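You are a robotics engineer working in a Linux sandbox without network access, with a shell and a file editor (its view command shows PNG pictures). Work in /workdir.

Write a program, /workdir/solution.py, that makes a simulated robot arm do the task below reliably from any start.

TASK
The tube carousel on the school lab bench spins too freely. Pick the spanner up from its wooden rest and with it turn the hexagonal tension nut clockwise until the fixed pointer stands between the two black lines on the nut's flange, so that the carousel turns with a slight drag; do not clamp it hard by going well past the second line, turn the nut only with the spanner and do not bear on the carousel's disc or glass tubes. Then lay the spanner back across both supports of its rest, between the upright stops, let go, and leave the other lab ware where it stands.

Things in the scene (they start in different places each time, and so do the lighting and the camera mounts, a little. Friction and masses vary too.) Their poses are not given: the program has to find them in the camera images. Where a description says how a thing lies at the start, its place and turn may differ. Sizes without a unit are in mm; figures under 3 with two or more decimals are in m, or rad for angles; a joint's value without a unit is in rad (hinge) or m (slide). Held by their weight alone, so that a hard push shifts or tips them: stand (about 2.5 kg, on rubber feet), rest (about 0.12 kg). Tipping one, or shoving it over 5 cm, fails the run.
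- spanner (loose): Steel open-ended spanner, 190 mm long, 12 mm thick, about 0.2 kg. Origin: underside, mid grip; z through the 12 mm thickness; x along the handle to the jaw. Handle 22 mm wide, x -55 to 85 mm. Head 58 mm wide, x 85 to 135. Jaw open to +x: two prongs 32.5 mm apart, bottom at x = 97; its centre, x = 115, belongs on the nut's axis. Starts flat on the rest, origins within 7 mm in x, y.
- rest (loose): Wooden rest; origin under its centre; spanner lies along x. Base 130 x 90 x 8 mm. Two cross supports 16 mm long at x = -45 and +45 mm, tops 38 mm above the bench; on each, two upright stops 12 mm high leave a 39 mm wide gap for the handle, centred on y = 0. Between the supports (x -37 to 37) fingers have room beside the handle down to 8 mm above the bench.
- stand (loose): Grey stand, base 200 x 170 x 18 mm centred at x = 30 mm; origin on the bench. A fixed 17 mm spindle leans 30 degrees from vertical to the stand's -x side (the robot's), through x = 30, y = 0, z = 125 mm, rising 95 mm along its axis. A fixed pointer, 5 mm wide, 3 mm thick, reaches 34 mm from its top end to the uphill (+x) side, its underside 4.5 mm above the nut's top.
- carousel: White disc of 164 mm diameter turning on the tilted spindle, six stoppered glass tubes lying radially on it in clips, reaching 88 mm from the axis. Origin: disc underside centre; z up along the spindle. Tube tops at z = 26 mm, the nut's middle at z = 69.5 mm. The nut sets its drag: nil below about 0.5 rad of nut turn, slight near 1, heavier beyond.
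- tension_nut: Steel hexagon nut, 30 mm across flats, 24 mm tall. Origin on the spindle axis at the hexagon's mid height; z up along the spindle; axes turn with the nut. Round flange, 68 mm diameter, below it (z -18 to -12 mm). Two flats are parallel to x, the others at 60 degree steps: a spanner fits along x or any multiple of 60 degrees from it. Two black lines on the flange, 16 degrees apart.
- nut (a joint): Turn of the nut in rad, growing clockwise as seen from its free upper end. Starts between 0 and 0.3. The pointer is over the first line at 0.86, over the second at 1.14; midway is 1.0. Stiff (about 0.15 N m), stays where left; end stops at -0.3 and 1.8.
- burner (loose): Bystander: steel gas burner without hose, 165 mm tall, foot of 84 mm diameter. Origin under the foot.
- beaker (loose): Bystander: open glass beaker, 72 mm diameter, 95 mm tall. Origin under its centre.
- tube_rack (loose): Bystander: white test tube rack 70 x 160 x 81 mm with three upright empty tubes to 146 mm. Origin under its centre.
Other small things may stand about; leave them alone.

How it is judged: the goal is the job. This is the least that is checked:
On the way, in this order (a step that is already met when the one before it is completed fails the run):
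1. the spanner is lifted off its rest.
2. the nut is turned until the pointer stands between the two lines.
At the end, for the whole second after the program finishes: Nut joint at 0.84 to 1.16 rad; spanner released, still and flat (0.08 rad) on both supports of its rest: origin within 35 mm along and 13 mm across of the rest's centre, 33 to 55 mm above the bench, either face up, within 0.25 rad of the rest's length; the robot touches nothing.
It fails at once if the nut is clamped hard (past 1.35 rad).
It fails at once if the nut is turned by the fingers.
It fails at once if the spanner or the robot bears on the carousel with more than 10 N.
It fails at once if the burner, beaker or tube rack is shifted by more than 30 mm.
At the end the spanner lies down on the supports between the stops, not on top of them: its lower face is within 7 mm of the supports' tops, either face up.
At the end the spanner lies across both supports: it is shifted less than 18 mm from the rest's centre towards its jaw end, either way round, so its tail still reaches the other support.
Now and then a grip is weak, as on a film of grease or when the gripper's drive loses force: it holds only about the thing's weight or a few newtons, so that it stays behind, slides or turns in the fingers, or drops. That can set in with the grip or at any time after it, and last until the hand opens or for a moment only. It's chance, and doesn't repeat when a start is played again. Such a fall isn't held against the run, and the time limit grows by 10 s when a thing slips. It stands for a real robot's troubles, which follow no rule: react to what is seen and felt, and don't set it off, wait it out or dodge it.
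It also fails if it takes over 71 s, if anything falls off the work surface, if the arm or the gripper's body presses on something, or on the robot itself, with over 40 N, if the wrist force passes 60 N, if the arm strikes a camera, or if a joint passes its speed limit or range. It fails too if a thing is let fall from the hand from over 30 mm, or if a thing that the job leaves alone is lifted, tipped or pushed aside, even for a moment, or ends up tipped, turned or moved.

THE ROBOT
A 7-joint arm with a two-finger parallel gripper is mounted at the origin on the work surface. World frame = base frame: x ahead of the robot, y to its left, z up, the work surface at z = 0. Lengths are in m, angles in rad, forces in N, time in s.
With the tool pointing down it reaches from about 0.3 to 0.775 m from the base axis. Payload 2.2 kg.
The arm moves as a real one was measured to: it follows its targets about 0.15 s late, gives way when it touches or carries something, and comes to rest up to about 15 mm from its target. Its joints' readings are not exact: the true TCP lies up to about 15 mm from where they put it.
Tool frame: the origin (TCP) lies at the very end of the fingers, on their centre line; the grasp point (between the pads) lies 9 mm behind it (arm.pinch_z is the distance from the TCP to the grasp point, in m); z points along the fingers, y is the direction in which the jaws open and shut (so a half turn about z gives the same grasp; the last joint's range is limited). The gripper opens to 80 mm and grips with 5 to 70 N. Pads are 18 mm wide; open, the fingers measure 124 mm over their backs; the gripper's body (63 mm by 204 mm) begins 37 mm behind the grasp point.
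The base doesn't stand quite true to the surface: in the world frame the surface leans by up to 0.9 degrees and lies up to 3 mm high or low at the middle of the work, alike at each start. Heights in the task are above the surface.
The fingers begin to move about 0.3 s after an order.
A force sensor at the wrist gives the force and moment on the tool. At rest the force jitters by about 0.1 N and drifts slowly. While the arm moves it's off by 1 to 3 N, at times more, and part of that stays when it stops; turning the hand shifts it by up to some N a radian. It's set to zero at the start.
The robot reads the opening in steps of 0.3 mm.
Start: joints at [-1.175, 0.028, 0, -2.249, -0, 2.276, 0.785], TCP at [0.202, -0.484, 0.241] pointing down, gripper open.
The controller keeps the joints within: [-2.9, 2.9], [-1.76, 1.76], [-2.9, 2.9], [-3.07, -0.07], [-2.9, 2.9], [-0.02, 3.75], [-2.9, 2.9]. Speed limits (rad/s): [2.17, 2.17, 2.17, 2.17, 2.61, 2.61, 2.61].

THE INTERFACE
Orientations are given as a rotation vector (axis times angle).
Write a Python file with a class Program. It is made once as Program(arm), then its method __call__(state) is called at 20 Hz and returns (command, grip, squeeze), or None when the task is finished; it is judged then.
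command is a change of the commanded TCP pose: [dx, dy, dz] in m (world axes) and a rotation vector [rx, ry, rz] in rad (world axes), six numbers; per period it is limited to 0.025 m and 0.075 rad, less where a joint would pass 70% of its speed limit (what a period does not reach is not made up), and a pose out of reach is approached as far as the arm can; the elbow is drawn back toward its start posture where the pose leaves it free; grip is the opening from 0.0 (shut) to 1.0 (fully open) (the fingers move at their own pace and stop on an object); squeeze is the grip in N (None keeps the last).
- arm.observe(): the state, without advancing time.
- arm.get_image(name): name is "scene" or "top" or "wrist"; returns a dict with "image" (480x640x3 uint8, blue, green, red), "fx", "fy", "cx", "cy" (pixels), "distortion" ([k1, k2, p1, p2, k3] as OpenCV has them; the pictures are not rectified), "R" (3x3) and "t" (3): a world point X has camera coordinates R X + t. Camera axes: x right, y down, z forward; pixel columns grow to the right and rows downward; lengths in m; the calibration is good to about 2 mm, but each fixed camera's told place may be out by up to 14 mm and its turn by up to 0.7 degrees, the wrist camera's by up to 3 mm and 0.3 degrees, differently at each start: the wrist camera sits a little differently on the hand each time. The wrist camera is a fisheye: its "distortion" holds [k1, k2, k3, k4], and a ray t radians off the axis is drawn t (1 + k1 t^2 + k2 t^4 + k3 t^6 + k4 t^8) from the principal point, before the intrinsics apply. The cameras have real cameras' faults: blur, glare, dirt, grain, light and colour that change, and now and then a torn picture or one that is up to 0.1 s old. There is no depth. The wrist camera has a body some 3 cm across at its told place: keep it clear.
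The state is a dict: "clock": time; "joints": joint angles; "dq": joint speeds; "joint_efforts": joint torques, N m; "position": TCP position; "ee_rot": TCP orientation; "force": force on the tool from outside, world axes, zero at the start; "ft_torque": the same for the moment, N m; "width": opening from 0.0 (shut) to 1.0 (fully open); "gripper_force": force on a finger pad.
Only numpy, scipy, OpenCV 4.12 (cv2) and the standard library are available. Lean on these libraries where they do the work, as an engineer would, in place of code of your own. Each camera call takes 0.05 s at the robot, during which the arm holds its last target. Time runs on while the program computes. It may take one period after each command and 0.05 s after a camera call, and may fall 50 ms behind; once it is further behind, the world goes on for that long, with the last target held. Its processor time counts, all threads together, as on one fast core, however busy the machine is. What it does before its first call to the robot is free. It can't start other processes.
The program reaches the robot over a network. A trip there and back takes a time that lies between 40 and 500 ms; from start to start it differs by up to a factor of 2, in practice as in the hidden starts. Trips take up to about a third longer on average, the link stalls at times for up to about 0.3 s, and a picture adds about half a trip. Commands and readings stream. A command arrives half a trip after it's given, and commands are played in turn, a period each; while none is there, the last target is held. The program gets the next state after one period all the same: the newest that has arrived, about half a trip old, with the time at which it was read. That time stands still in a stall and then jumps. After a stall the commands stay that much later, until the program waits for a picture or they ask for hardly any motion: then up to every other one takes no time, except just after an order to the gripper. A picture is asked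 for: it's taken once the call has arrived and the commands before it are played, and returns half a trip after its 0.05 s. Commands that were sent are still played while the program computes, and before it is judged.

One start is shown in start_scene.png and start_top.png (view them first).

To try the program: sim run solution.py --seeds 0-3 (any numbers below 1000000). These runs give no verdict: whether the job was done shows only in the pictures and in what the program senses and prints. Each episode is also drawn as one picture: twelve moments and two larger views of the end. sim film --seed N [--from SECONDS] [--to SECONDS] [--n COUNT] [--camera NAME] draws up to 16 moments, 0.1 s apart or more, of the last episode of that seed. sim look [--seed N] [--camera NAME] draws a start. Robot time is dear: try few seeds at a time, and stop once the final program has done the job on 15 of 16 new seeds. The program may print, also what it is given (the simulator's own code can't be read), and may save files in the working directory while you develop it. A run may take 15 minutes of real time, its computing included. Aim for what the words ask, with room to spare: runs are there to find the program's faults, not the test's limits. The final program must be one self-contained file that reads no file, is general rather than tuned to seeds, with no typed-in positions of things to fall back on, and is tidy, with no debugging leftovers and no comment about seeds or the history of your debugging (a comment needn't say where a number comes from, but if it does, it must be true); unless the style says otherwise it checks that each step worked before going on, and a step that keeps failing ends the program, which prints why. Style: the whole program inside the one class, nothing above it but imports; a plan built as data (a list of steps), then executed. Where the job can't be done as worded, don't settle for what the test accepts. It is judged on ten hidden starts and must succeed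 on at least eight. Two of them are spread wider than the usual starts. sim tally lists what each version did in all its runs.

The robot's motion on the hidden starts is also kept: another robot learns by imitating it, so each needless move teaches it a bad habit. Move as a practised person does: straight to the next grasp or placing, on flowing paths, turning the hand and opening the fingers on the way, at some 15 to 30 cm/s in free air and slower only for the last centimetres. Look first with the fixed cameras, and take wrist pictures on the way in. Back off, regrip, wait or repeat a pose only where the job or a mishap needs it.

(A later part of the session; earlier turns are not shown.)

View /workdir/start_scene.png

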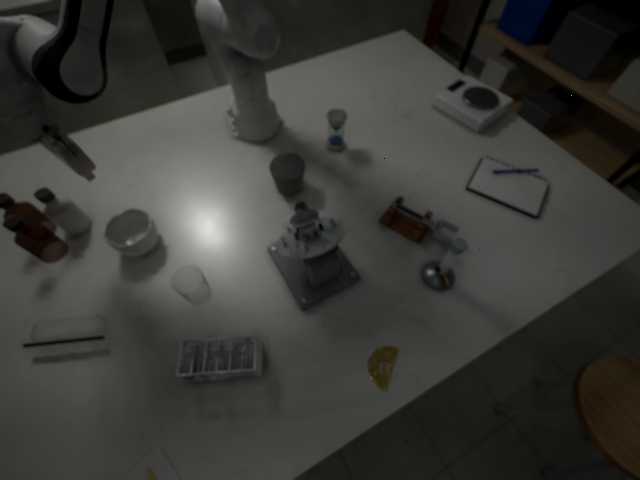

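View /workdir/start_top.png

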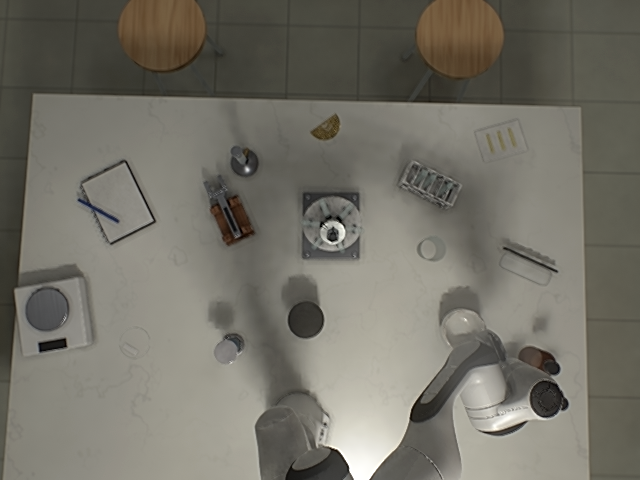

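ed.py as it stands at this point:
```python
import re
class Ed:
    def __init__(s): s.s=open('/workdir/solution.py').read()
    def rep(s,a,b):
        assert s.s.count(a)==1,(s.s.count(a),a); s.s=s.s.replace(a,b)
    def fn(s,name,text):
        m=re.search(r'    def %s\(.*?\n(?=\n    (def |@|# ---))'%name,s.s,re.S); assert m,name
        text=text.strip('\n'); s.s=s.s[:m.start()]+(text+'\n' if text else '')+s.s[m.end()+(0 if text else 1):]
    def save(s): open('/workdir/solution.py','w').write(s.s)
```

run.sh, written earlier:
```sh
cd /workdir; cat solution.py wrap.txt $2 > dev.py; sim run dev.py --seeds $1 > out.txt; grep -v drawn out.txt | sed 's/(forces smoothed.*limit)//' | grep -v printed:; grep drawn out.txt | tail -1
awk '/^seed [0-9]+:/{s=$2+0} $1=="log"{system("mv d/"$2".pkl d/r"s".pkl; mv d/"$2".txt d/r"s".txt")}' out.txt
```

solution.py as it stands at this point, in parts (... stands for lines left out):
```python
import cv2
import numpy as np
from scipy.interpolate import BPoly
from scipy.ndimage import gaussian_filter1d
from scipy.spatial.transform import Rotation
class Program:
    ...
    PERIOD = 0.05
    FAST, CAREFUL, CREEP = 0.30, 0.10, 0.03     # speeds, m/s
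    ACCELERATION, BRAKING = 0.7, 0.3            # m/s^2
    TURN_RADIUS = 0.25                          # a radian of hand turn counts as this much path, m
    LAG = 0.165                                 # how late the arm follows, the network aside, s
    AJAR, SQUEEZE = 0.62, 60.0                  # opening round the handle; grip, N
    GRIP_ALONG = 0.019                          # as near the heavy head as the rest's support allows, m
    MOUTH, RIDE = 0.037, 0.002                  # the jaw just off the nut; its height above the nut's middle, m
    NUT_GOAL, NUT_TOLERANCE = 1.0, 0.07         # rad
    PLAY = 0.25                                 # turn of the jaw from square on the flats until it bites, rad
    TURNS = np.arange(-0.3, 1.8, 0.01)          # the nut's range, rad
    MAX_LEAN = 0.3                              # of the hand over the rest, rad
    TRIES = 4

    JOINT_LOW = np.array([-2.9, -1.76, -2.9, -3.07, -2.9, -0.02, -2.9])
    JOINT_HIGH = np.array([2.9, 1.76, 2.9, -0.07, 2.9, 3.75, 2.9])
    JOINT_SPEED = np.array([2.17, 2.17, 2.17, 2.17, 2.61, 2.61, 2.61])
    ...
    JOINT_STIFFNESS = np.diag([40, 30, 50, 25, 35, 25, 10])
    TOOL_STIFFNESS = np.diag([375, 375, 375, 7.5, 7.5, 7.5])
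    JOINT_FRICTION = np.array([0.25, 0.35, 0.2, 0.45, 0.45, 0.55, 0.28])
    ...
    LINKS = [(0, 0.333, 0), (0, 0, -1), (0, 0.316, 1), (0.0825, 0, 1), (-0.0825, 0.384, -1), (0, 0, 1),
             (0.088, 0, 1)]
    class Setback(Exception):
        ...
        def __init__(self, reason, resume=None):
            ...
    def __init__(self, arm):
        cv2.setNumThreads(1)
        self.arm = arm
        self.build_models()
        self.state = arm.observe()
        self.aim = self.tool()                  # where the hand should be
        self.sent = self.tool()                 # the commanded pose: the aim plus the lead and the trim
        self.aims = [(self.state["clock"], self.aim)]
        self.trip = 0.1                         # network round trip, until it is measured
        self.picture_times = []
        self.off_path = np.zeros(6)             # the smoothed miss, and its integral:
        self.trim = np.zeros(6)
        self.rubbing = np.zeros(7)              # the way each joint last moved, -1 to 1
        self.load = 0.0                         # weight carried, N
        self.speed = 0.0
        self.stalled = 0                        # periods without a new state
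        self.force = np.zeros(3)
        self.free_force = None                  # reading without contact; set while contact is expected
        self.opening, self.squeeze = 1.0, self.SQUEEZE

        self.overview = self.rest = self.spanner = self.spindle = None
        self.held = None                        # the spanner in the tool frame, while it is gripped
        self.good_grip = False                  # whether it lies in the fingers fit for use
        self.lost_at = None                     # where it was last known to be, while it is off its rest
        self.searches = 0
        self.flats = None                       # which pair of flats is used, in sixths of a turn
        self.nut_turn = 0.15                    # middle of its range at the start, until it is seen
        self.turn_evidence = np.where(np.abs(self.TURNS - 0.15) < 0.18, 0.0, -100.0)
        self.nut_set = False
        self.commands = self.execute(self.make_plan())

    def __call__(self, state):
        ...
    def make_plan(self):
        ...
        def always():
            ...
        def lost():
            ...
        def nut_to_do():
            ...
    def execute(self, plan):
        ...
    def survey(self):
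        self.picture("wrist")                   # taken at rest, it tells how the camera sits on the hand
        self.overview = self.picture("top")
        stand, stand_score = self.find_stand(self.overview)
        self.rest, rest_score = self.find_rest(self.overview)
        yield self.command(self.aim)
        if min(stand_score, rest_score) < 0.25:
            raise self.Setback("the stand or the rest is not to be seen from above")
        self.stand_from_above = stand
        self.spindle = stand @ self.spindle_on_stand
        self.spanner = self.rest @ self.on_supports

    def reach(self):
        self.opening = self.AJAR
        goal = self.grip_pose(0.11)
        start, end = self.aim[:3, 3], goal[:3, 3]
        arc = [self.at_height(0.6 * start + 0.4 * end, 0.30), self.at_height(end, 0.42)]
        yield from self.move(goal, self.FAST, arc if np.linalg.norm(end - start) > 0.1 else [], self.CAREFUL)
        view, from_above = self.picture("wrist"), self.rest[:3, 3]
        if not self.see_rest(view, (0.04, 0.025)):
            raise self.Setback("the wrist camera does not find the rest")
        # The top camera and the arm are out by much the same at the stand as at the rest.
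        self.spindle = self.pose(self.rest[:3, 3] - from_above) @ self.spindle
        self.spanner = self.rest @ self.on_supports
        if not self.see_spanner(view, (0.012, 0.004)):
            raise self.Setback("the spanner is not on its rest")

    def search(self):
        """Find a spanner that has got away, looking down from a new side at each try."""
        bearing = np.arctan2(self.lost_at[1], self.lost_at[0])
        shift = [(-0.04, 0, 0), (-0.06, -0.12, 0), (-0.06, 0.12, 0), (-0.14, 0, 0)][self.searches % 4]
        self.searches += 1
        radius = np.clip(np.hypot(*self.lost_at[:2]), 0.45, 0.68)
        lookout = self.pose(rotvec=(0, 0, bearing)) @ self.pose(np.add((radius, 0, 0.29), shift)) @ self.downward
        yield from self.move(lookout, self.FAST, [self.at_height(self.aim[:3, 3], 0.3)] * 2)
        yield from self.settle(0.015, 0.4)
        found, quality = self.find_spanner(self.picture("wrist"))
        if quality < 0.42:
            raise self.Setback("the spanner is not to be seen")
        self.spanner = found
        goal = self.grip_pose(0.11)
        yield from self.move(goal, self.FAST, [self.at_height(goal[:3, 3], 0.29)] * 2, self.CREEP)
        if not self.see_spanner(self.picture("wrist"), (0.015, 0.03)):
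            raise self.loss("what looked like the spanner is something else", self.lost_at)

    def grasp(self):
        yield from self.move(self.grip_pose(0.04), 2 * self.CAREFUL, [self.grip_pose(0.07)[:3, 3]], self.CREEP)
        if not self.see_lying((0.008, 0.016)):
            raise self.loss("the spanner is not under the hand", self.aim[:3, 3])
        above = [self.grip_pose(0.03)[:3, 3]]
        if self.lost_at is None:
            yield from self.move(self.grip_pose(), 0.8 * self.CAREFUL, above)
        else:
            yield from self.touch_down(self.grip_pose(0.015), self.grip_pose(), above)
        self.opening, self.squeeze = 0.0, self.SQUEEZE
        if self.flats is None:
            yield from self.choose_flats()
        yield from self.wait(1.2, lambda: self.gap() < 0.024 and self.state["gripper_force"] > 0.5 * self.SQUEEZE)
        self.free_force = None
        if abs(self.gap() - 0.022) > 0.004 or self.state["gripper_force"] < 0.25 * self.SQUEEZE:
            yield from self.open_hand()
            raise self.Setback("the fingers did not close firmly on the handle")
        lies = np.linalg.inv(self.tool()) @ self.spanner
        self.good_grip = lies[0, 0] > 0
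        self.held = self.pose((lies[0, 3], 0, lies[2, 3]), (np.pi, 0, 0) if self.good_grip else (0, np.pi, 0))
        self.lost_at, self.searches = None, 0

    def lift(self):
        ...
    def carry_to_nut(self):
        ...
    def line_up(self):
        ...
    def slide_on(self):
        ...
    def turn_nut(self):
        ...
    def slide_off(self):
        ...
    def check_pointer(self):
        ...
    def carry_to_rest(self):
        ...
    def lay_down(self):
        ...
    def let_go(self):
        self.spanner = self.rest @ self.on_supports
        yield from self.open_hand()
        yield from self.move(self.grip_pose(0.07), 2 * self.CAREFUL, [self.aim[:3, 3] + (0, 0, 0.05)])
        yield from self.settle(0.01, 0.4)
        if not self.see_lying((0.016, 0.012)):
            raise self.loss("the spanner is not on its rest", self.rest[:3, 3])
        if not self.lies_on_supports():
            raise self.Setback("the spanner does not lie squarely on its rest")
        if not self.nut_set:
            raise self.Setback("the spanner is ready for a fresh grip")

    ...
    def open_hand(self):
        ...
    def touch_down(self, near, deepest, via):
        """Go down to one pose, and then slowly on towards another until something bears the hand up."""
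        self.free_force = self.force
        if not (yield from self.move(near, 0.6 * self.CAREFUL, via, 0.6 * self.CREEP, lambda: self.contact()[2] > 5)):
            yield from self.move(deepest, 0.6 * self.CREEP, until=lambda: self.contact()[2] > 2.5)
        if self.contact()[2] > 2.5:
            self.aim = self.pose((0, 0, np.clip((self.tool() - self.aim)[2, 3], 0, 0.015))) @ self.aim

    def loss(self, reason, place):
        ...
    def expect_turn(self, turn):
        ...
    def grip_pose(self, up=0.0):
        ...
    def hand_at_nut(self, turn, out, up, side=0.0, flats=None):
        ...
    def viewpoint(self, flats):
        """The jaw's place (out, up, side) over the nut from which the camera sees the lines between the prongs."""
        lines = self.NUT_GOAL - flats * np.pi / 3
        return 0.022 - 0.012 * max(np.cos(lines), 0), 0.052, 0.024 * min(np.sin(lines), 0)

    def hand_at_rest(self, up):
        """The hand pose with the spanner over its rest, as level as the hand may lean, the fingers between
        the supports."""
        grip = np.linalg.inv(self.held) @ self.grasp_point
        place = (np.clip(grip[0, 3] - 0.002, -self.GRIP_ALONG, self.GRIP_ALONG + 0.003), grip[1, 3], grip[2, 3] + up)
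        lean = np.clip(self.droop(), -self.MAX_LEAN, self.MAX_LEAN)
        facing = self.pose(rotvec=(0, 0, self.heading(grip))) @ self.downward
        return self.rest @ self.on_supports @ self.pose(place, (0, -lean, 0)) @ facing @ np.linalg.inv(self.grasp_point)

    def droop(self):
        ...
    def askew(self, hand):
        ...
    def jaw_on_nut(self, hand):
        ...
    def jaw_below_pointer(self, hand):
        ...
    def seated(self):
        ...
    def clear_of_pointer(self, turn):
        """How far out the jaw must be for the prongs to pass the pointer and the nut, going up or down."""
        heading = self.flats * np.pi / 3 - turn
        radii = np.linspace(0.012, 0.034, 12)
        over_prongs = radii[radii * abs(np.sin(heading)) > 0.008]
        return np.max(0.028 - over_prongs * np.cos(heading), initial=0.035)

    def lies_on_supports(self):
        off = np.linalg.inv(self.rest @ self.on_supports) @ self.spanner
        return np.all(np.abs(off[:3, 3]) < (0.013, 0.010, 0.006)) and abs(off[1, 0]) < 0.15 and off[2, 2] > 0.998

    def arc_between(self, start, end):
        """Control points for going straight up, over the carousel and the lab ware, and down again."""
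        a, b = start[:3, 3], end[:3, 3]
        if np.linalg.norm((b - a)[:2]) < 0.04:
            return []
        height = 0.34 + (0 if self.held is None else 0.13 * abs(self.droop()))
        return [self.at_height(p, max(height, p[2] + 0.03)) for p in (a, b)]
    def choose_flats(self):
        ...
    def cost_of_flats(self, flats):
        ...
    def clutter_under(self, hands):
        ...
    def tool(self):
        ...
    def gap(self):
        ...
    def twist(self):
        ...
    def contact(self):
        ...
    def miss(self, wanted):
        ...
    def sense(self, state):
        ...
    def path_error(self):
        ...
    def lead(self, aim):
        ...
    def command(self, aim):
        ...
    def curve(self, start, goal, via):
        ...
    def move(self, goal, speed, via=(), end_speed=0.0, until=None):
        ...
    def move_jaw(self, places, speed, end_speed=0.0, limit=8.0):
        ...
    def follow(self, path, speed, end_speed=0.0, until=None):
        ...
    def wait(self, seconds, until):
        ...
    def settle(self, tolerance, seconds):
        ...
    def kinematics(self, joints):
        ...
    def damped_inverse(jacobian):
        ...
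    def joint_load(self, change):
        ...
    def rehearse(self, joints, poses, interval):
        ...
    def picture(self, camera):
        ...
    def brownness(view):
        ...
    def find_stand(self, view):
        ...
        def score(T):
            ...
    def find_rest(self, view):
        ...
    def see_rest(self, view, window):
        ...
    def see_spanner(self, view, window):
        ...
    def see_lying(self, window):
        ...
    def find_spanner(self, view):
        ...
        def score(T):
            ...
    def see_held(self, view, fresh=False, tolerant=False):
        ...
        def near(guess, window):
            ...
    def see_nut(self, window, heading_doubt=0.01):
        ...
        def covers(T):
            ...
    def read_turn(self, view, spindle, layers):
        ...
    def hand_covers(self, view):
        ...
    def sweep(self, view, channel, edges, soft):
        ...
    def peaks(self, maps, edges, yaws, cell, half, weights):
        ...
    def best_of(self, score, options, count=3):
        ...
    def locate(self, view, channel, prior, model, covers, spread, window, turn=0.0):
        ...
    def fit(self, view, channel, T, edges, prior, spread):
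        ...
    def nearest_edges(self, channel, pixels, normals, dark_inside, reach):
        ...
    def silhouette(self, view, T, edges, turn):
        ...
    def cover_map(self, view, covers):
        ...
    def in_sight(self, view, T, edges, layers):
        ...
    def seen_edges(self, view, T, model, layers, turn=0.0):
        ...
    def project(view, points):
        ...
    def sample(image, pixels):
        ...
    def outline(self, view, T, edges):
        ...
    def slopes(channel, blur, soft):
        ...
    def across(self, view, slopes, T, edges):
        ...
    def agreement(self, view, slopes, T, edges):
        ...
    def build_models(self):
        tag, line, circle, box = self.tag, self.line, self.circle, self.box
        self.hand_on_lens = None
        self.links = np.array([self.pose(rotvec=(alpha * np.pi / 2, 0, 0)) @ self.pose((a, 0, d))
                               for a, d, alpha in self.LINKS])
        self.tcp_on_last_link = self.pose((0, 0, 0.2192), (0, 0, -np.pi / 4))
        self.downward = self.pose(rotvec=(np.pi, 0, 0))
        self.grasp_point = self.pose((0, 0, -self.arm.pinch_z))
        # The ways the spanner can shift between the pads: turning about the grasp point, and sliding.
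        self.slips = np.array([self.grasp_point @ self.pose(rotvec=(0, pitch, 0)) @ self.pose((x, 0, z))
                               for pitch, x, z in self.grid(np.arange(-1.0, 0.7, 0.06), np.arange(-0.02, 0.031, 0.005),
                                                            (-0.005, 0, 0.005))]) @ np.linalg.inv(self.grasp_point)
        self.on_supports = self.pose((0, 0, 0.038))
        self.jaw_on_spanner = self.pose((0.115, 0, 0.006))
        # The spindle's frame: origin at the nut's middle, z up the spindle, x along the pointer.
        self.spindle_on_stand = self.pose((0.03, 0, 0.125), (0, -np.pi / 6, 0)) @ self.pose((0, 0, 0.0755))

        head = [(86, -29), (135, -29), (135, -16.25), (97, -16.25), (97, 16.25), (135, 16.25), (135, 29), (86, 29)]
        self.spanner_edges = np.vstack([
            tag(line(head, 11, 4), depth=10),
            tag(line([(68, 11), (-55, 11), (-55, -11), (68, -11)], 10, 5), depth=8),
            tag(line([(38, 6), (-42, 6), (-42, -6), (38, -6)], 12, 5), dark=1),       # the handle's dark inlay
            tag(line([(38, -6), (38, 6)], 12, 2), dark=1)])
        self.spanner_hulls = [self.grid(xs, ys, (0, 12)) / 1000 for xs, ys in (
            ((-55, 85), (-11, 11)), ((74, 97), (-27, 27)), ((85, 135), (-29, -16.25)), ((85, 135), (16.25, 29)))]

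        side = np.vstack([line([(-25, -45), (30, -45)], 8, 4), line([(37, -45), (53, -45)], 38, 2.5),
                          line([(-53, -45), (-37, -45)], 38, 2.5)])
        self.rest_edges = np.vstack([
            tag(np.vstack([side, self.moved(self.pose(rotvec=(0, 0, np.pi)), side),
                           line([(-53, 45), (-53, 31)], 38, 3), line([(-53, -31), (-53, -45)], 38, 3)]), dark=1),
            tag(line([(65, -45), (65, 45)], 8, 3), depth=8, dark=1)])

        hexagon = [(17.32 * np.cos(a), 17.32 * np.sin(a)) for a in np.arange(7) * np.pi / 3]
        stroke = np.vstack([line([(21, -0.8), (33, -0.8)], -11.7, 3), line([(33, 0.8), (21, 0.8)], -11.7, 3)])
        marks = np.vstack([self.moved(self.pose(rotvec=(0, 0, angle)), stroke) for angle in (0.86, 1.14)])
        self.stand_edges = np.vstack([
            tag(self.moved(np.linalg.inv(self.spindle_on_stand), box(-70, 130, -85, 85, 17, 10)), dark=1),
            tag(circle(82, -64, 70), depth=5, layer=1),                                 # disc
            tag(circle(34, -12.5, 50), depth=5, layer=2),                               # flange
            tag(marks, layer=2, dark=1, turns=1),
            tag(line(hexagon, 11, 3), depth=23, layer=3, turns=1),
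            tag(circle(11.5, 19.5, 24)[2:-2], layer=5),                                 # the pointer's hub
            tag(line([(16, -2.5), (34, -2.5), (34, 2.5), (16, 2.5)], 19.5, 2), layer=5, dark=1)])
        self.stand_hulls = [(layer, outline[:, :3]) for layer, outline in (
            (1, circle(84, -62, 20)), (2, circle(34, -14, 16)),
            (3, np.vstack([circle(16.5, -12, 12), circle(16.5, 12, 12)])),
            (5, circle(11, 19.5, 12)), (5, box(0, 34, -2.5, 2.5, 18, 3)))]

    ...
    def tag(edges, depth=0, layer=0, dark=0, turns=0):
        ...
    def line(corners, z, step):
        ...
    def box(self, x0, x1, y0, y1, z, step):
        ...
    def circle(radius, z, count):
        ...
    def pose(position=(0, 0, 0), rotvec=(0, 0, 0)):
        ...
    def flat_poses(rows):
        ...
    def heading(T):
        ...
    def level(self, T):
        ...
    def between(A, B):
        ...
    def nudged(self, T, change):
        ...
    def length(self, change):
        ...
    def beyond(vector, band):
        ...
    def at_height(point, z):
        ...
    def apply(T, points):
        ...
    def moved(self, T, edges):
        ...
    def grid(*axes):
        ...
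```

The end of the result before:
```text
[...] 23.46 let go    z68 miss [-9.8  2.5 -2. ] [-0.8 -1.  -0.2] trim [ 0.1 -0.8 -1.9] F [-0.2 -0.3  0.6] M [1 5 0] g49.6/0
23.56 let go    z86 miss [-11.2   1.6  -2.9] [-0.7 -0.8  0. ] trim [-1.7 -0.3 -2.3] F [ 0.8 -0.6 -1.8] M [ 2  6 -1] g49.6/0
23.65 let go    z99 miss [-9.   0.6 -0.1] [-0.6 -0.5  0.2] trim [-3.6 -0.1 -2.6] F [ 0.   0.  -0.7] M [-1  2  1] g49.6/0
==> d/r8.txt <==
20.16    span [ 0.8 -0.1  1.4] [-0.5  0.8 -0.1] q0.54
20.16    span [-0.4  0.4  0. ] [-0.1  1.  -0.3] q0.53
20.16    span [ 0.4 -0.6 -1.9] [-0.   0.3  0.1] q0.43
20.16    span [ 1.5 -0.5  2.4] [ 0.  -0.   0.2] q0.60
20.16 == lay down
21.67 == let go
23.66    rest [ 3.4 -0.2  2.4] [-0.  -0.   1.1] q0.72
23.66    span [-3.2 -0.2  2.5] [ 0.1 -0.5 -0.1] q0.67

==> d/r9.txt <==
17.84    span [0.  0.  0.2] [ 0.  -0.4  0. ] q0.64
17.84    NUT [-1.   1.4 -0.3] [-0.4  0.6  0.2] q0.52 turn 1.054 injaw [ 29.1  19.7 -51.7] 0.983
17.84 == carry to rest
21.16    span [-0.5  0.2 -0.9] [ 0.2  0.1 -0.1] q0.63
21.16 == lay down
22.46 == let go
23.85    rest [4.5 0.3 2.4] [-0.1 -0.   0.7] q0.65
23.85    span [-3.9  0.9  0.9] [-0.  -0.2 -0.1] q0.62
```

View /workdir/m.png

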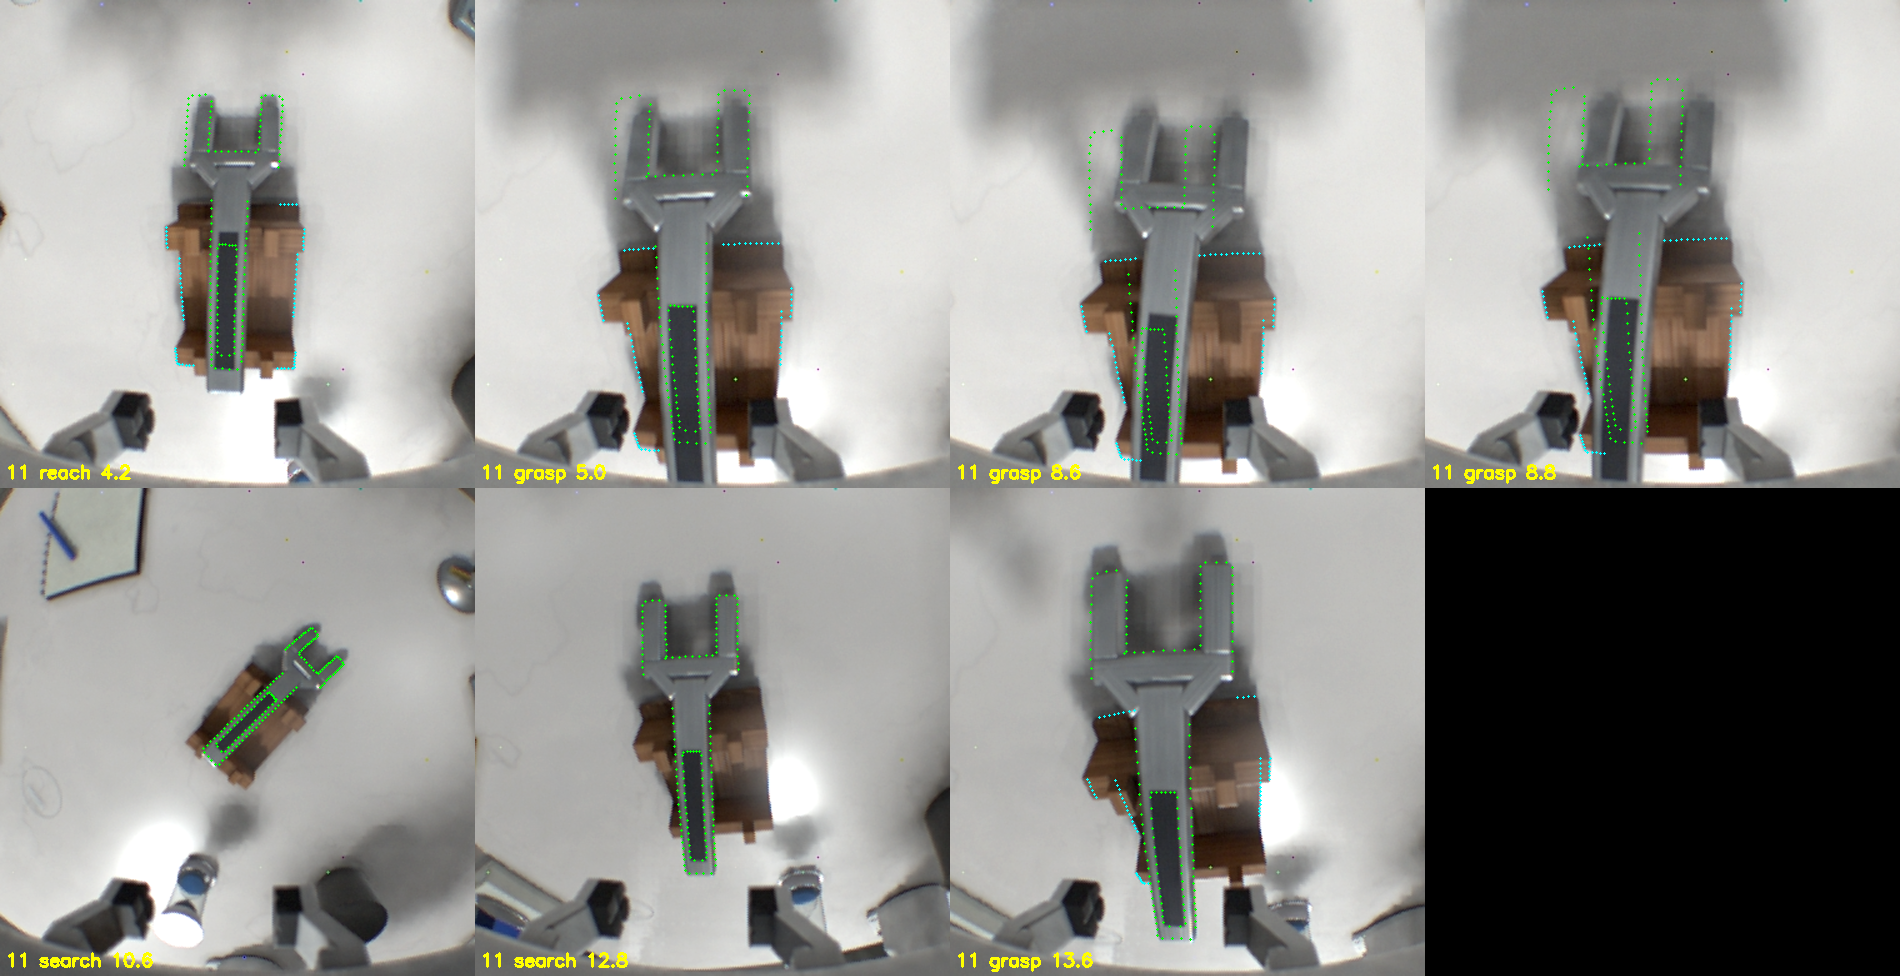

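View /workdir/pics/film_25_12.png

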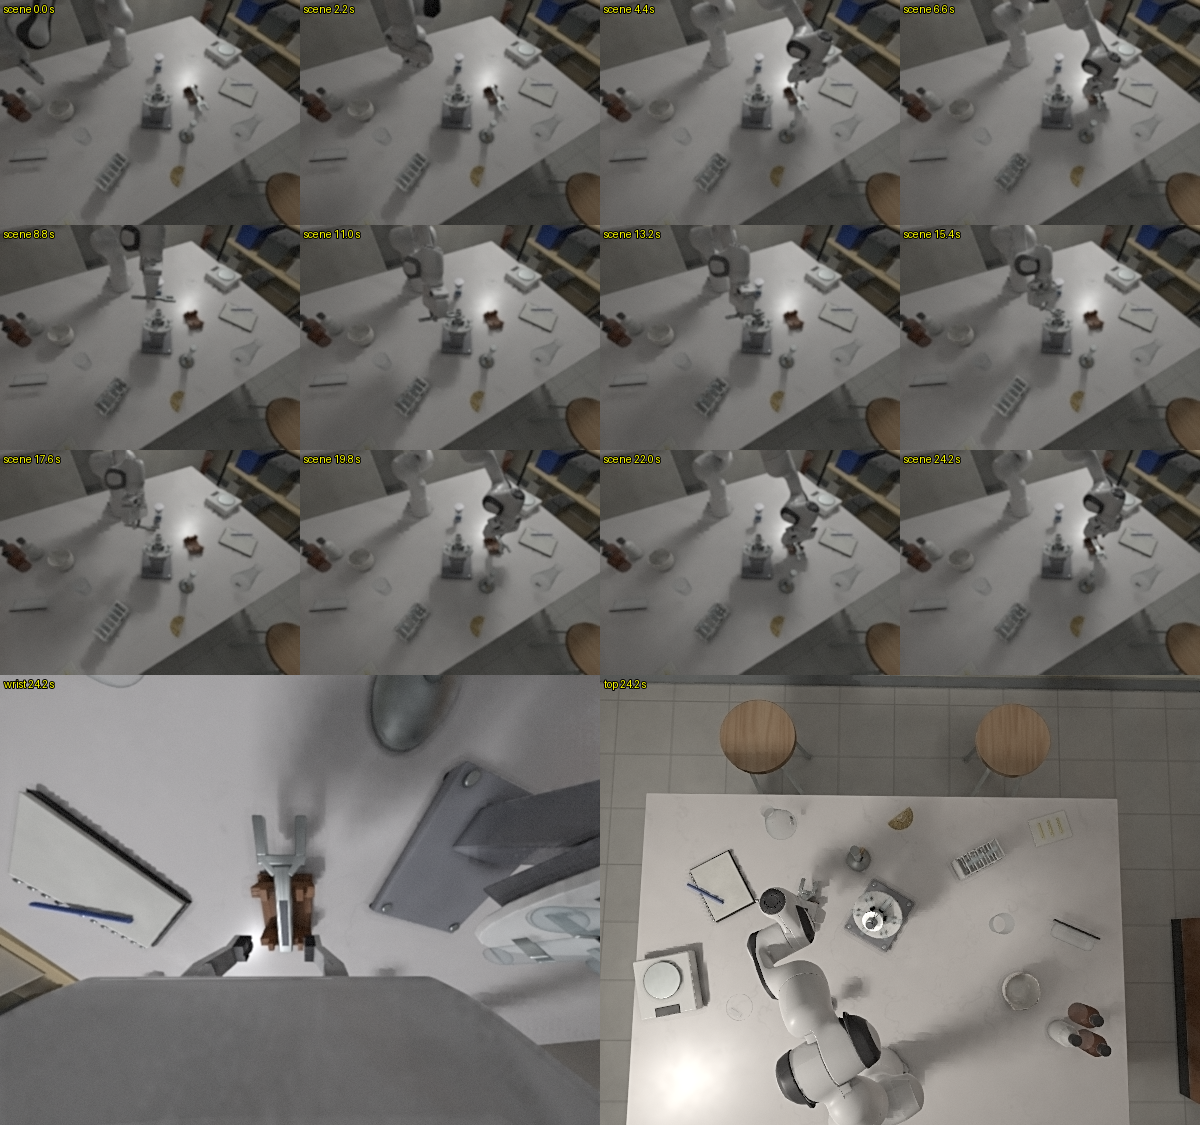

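```bash
cd /workdir; python3 - <<'E'
from ed import Ed
e=Ed()
e.fn('see_spanner','''
    def see_spanner(self, view, window, guesses):
        """Measure the spanner lying near one of some guessed poses."""
        def near(guess):
            flat = guess[2, 2] > 0.998
            return self.locate(view, view["light"], self.level(guess) if flat else guess, self.spanner_edges,
                               lambda T: self.hand_covers(view), (0.01, 0.015 if flat else 0.06, 0.1), window)

        found, _, quality = max(map(near, guesses), key=lambda result: result[2])
        if quality > 0.42:
            self.spanner = found
        return quality > 0.42
''')
e.fn('see_lying','''
    def see_lying(self, window, guesses):
        """Measure the spanner under the hand, and its rest; a picture that fails is taken once more."""
        for _ in range(2):
            view = self.picture("wrist")
            if np.linalg.norm((guesses[0] - self.rest)[:2, 3]) < 0.05:
                self.see_rest(view, window)
            if self.see_spanner(view, window, guesses):
                return True
        return False
''')
e.rep('''        self.spanner = self.rest @ self.on_supports
        if not self.see_spanner(view, (0.012, 0.004)):
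            raise self.Setback("the spanner is not on its rest")''','''        if not self.see_spanner(view, (0.012, 0.005), self.rest @ self.ways_on_rest):
            if not self.see_lying((0.016, 0.012), self.rest @ self.ways_on_rest):
                raise self.loss("the spanner is not on its rest", self.rest[:3, 3])''')
e.rep('self.see_spanner(self.picture("wrist"), (0.015, 0.03))','self.see_spanner(self.picture("wrist"), (0.015, 0.03), [found])')
e.rep("self.see_lying((0.008, 0.016))","self.see_lying((0.008, 0.014), [self.spanner])")
e.rep("self.see_lying((0.016, 0.012)):","self.see_lying((0.016, 0.008), self.rest @ self.ways_on_rest):")
e.rep("        if self.lost_at is None:\n","        if (self.grip_pose() - self.rest)[2, 3] > 0.026:\n")
e.rep("        self.lost_at, self.searches = None, 0\n","        self.searches = 0\n")
e.rep("# where it was last known to be, while it is off its rest","# where to search for it")
e.rep('''        self.jaw_on_spanner =''','''        # The spanner lies flat, or its heavy head has tipped it over the front support and down to the bench.
        tipped = self.pose((0.053, 0, 0.038), (0, 0.42, 0)) @ self.pose((-0.042, 0, 0))
        self.ways_on_rest = np.array([self.on_supports, tipped])
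        self.jaw_on_spanner =''')
e.rep("grip[0, 3] - 0.002","grip[0, 3] - self.SET_BACK")
e.rep("        place = (np.clip(grip[0, 3] - self.SET_BACK, -self.GRIP_ALONG, self.GRIP_ALONG + 0.003), grip[1, 3], grip[2, 3] + up)","        place = (np.clip(grip[0, 3] - self.SET_BACK, -self.GRIP_ALONG, self.GRIP_ALONG), grip[1, 3], grip[2, 3] + up)")
e.rep("    MOUTH, RIDE","    SET_BACK = 0.006                            # laid back this far towards its tail, it cannot tip, m\n    MOUTH, RIDE")
e.fn('lies_on_supports','''
    def lies_on_supports(self):
        off = np.linalg.inv(self.rest @ self.on_supports) @ self.spanner
        along, aside, up = off[:3, 3]
        return -0.022 < along < 0.007 and abs(aside) < 0.01 and abs(up) < 0.007 and min(off[0, 0], off[2, 2]) > 0.99
''')
e.rep("np.clip((self.tool() - self.aim)[2, 3], 0, 0.015)","np.clip((self.tool() - self.aim)[2, 3] + 0.002, 0, 0.015)")
e.rep(", 0.052, 0.024",", 0.056, 0.024")
e.rep("PLAY = 0.25 ","PLAY = 0.24 ")
e.save()
E
bash run.sh 14,31,26,59,29,25,44,15; for s in 14 31 26 59 29 25 44 15; do echo $s $(grep flats d/r$s.txt | cut -c10-); done
```

```text
seed 14: ran (38.78 s, 0.6 s of it while the program computed)
  peaks : {'wrist_N': 8.19, 'joint_speed': 0.58}
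    Step 'carry to nut': the spanner has slipped in the fingers; going on from 'slide off'.
    Step 'let go': the spanner is ready for a fresh grip; going on from 'grasp'.
    Done: the nut stands at 0.99 rad and the spanner is back on its rest.
    log 38729864 flats 2 trip 0.108 final [-7.9 -0.6 -3.1] [ 0.1 -0.  -0.2]
seed 31: ran (24.92 s, 0.69 s of it while the program computed)
  peaks : {'wrist_N': 6.12, 'joint_speed': 0.58}
    Done: the nut stands at 0.98 rad and the spanner is back on its rest.
    log 24550348 flats 1 trip 0.078 final [-4.1 -4.   1.9] [-0.1 -0.   0.2]
seed 26: ran (25.76 s, 0.68 s of it while the program computed)
  peaks : {'wrist_N': 6.46, 'joint_speed': 0.57}
    Done: the nut stands at 0.99 rad and the spanner is back on its rest.
    log 24285362 flats 1 trip 0.122 final [-3.8  0.3  1.6] [ 0.1 -0.2 -0.2]
seed 59: ran (24.82 s, 0.58 s of it while the program computed)
  peaks : {'wrist_N': 8.36, 'joint_speed': 0.62}
    Done: the nut stands at 0.99 rad and the spanner is back on its rest.
    log 21019213 flats 3 trip 0.106 final [-9.   0.7 -0.9] [-0.   0.  -1.4]
seed 29: ran (31.56 s, 0.52 s of it while the program computed)
  peaks : {'wrist_N': 12.23, 'joint_speed': 0.63}
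    Step 'let go': the spanner does not lie squarely on its rest; going on from 'grasp'.
    Done: the nut stands at 1.00 rad and the spanner is back on its rest.
    log 58227701 flats 2 trip 0.117 final [-8.8 -0.   1.8] [-0.1 -0.  -0.2]
seed 25: ran (24.92 s, 0.65 s of it while the program computed)
  peaks : {'wrist_N': 10.27, 'joint_speed': 0.62}
    Done: the nut stands at 1.02 rad and the spanner is back on its rest.
    log 53864070 flats 3 trip 0.083 final [-7.8  1.4 -0.6] [ 0.1 -0.2 -1.9]
seed 44: ran (28.01 s, 0.66 s of it while the program computed)
  peaks : {'wrist_N': 14.5, 'joint_speed': 0.67}
    Done: the nut stands at 0.99 rad and the spanner is back on its rest.
    log 57668927 flats 1 trip 0.133 final [-6.5  0.3 -2.6] [-0.1 -0.   0.5]
seed 15: ran (24.92 s, 0.45 s of it while the program computed)
  peaks : {'wrist_N': 6.87, 'joint_speed': 0.44}
    Done: the nut stands at 0.98 rad and the spanner is back on its rest.
    log 67751357 flats 2 trip 0.078 final [-7.9 -0.5 -1.9] [ 0.  -0.4 -0.9]
8 run
seed 59 drawn, picture: /workdir/pics/film_33_59.png
14 flats 0 8.59 clutter 0.89 flats 1 7.07 clutter 0.71 flats 2 4.30 clutter 0.00 flats 3 24.30 clutter 0.00
31 flats 0 5.91 clutter 0.01 flats 1 4.40 clutter 0.00 flats 2 4.43 clutter 0.06 flats 3 8.04 clutter 0.00
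26 flats 0 8.92 clutter 1.00 flats 1 4.38 clutter 0.00 flats 2 4.61 clutter 0.04 flats 3 13.92 clutter 0.00
59 flats 0 26.97 clutter 0.91 flats 1 11.18 clutter 0.51 flats 2 4.52 clutter 0.00 flats 3 4.45 clutter 0.00
29 flats 0 13.99 clutter 0.09 flats 1 8.45 clutter 0.00 flats 2 5.30 clutter 0.00 flats 3 23.14 clutter 0.00
25 flats 0 14.32 clutter 0.66 flats 1 15.92 clutter 0.68 flats 2 6.32 clutter 0.00 flats 3 4.90 clutter 0.00
44 flats 0 7.90 clutter 0.00 flats 1 6.30 clutter 0.36 flats 2 11.87 clutter 0.00 flats 3 40.29 clutter 0.00
15 flats 0 30.52 clutter 0.00 flats 1 7.65 clutter 0.00 flats 2 4.46 clutter 0.00 flats 3 4.85 clutter 0.00
```

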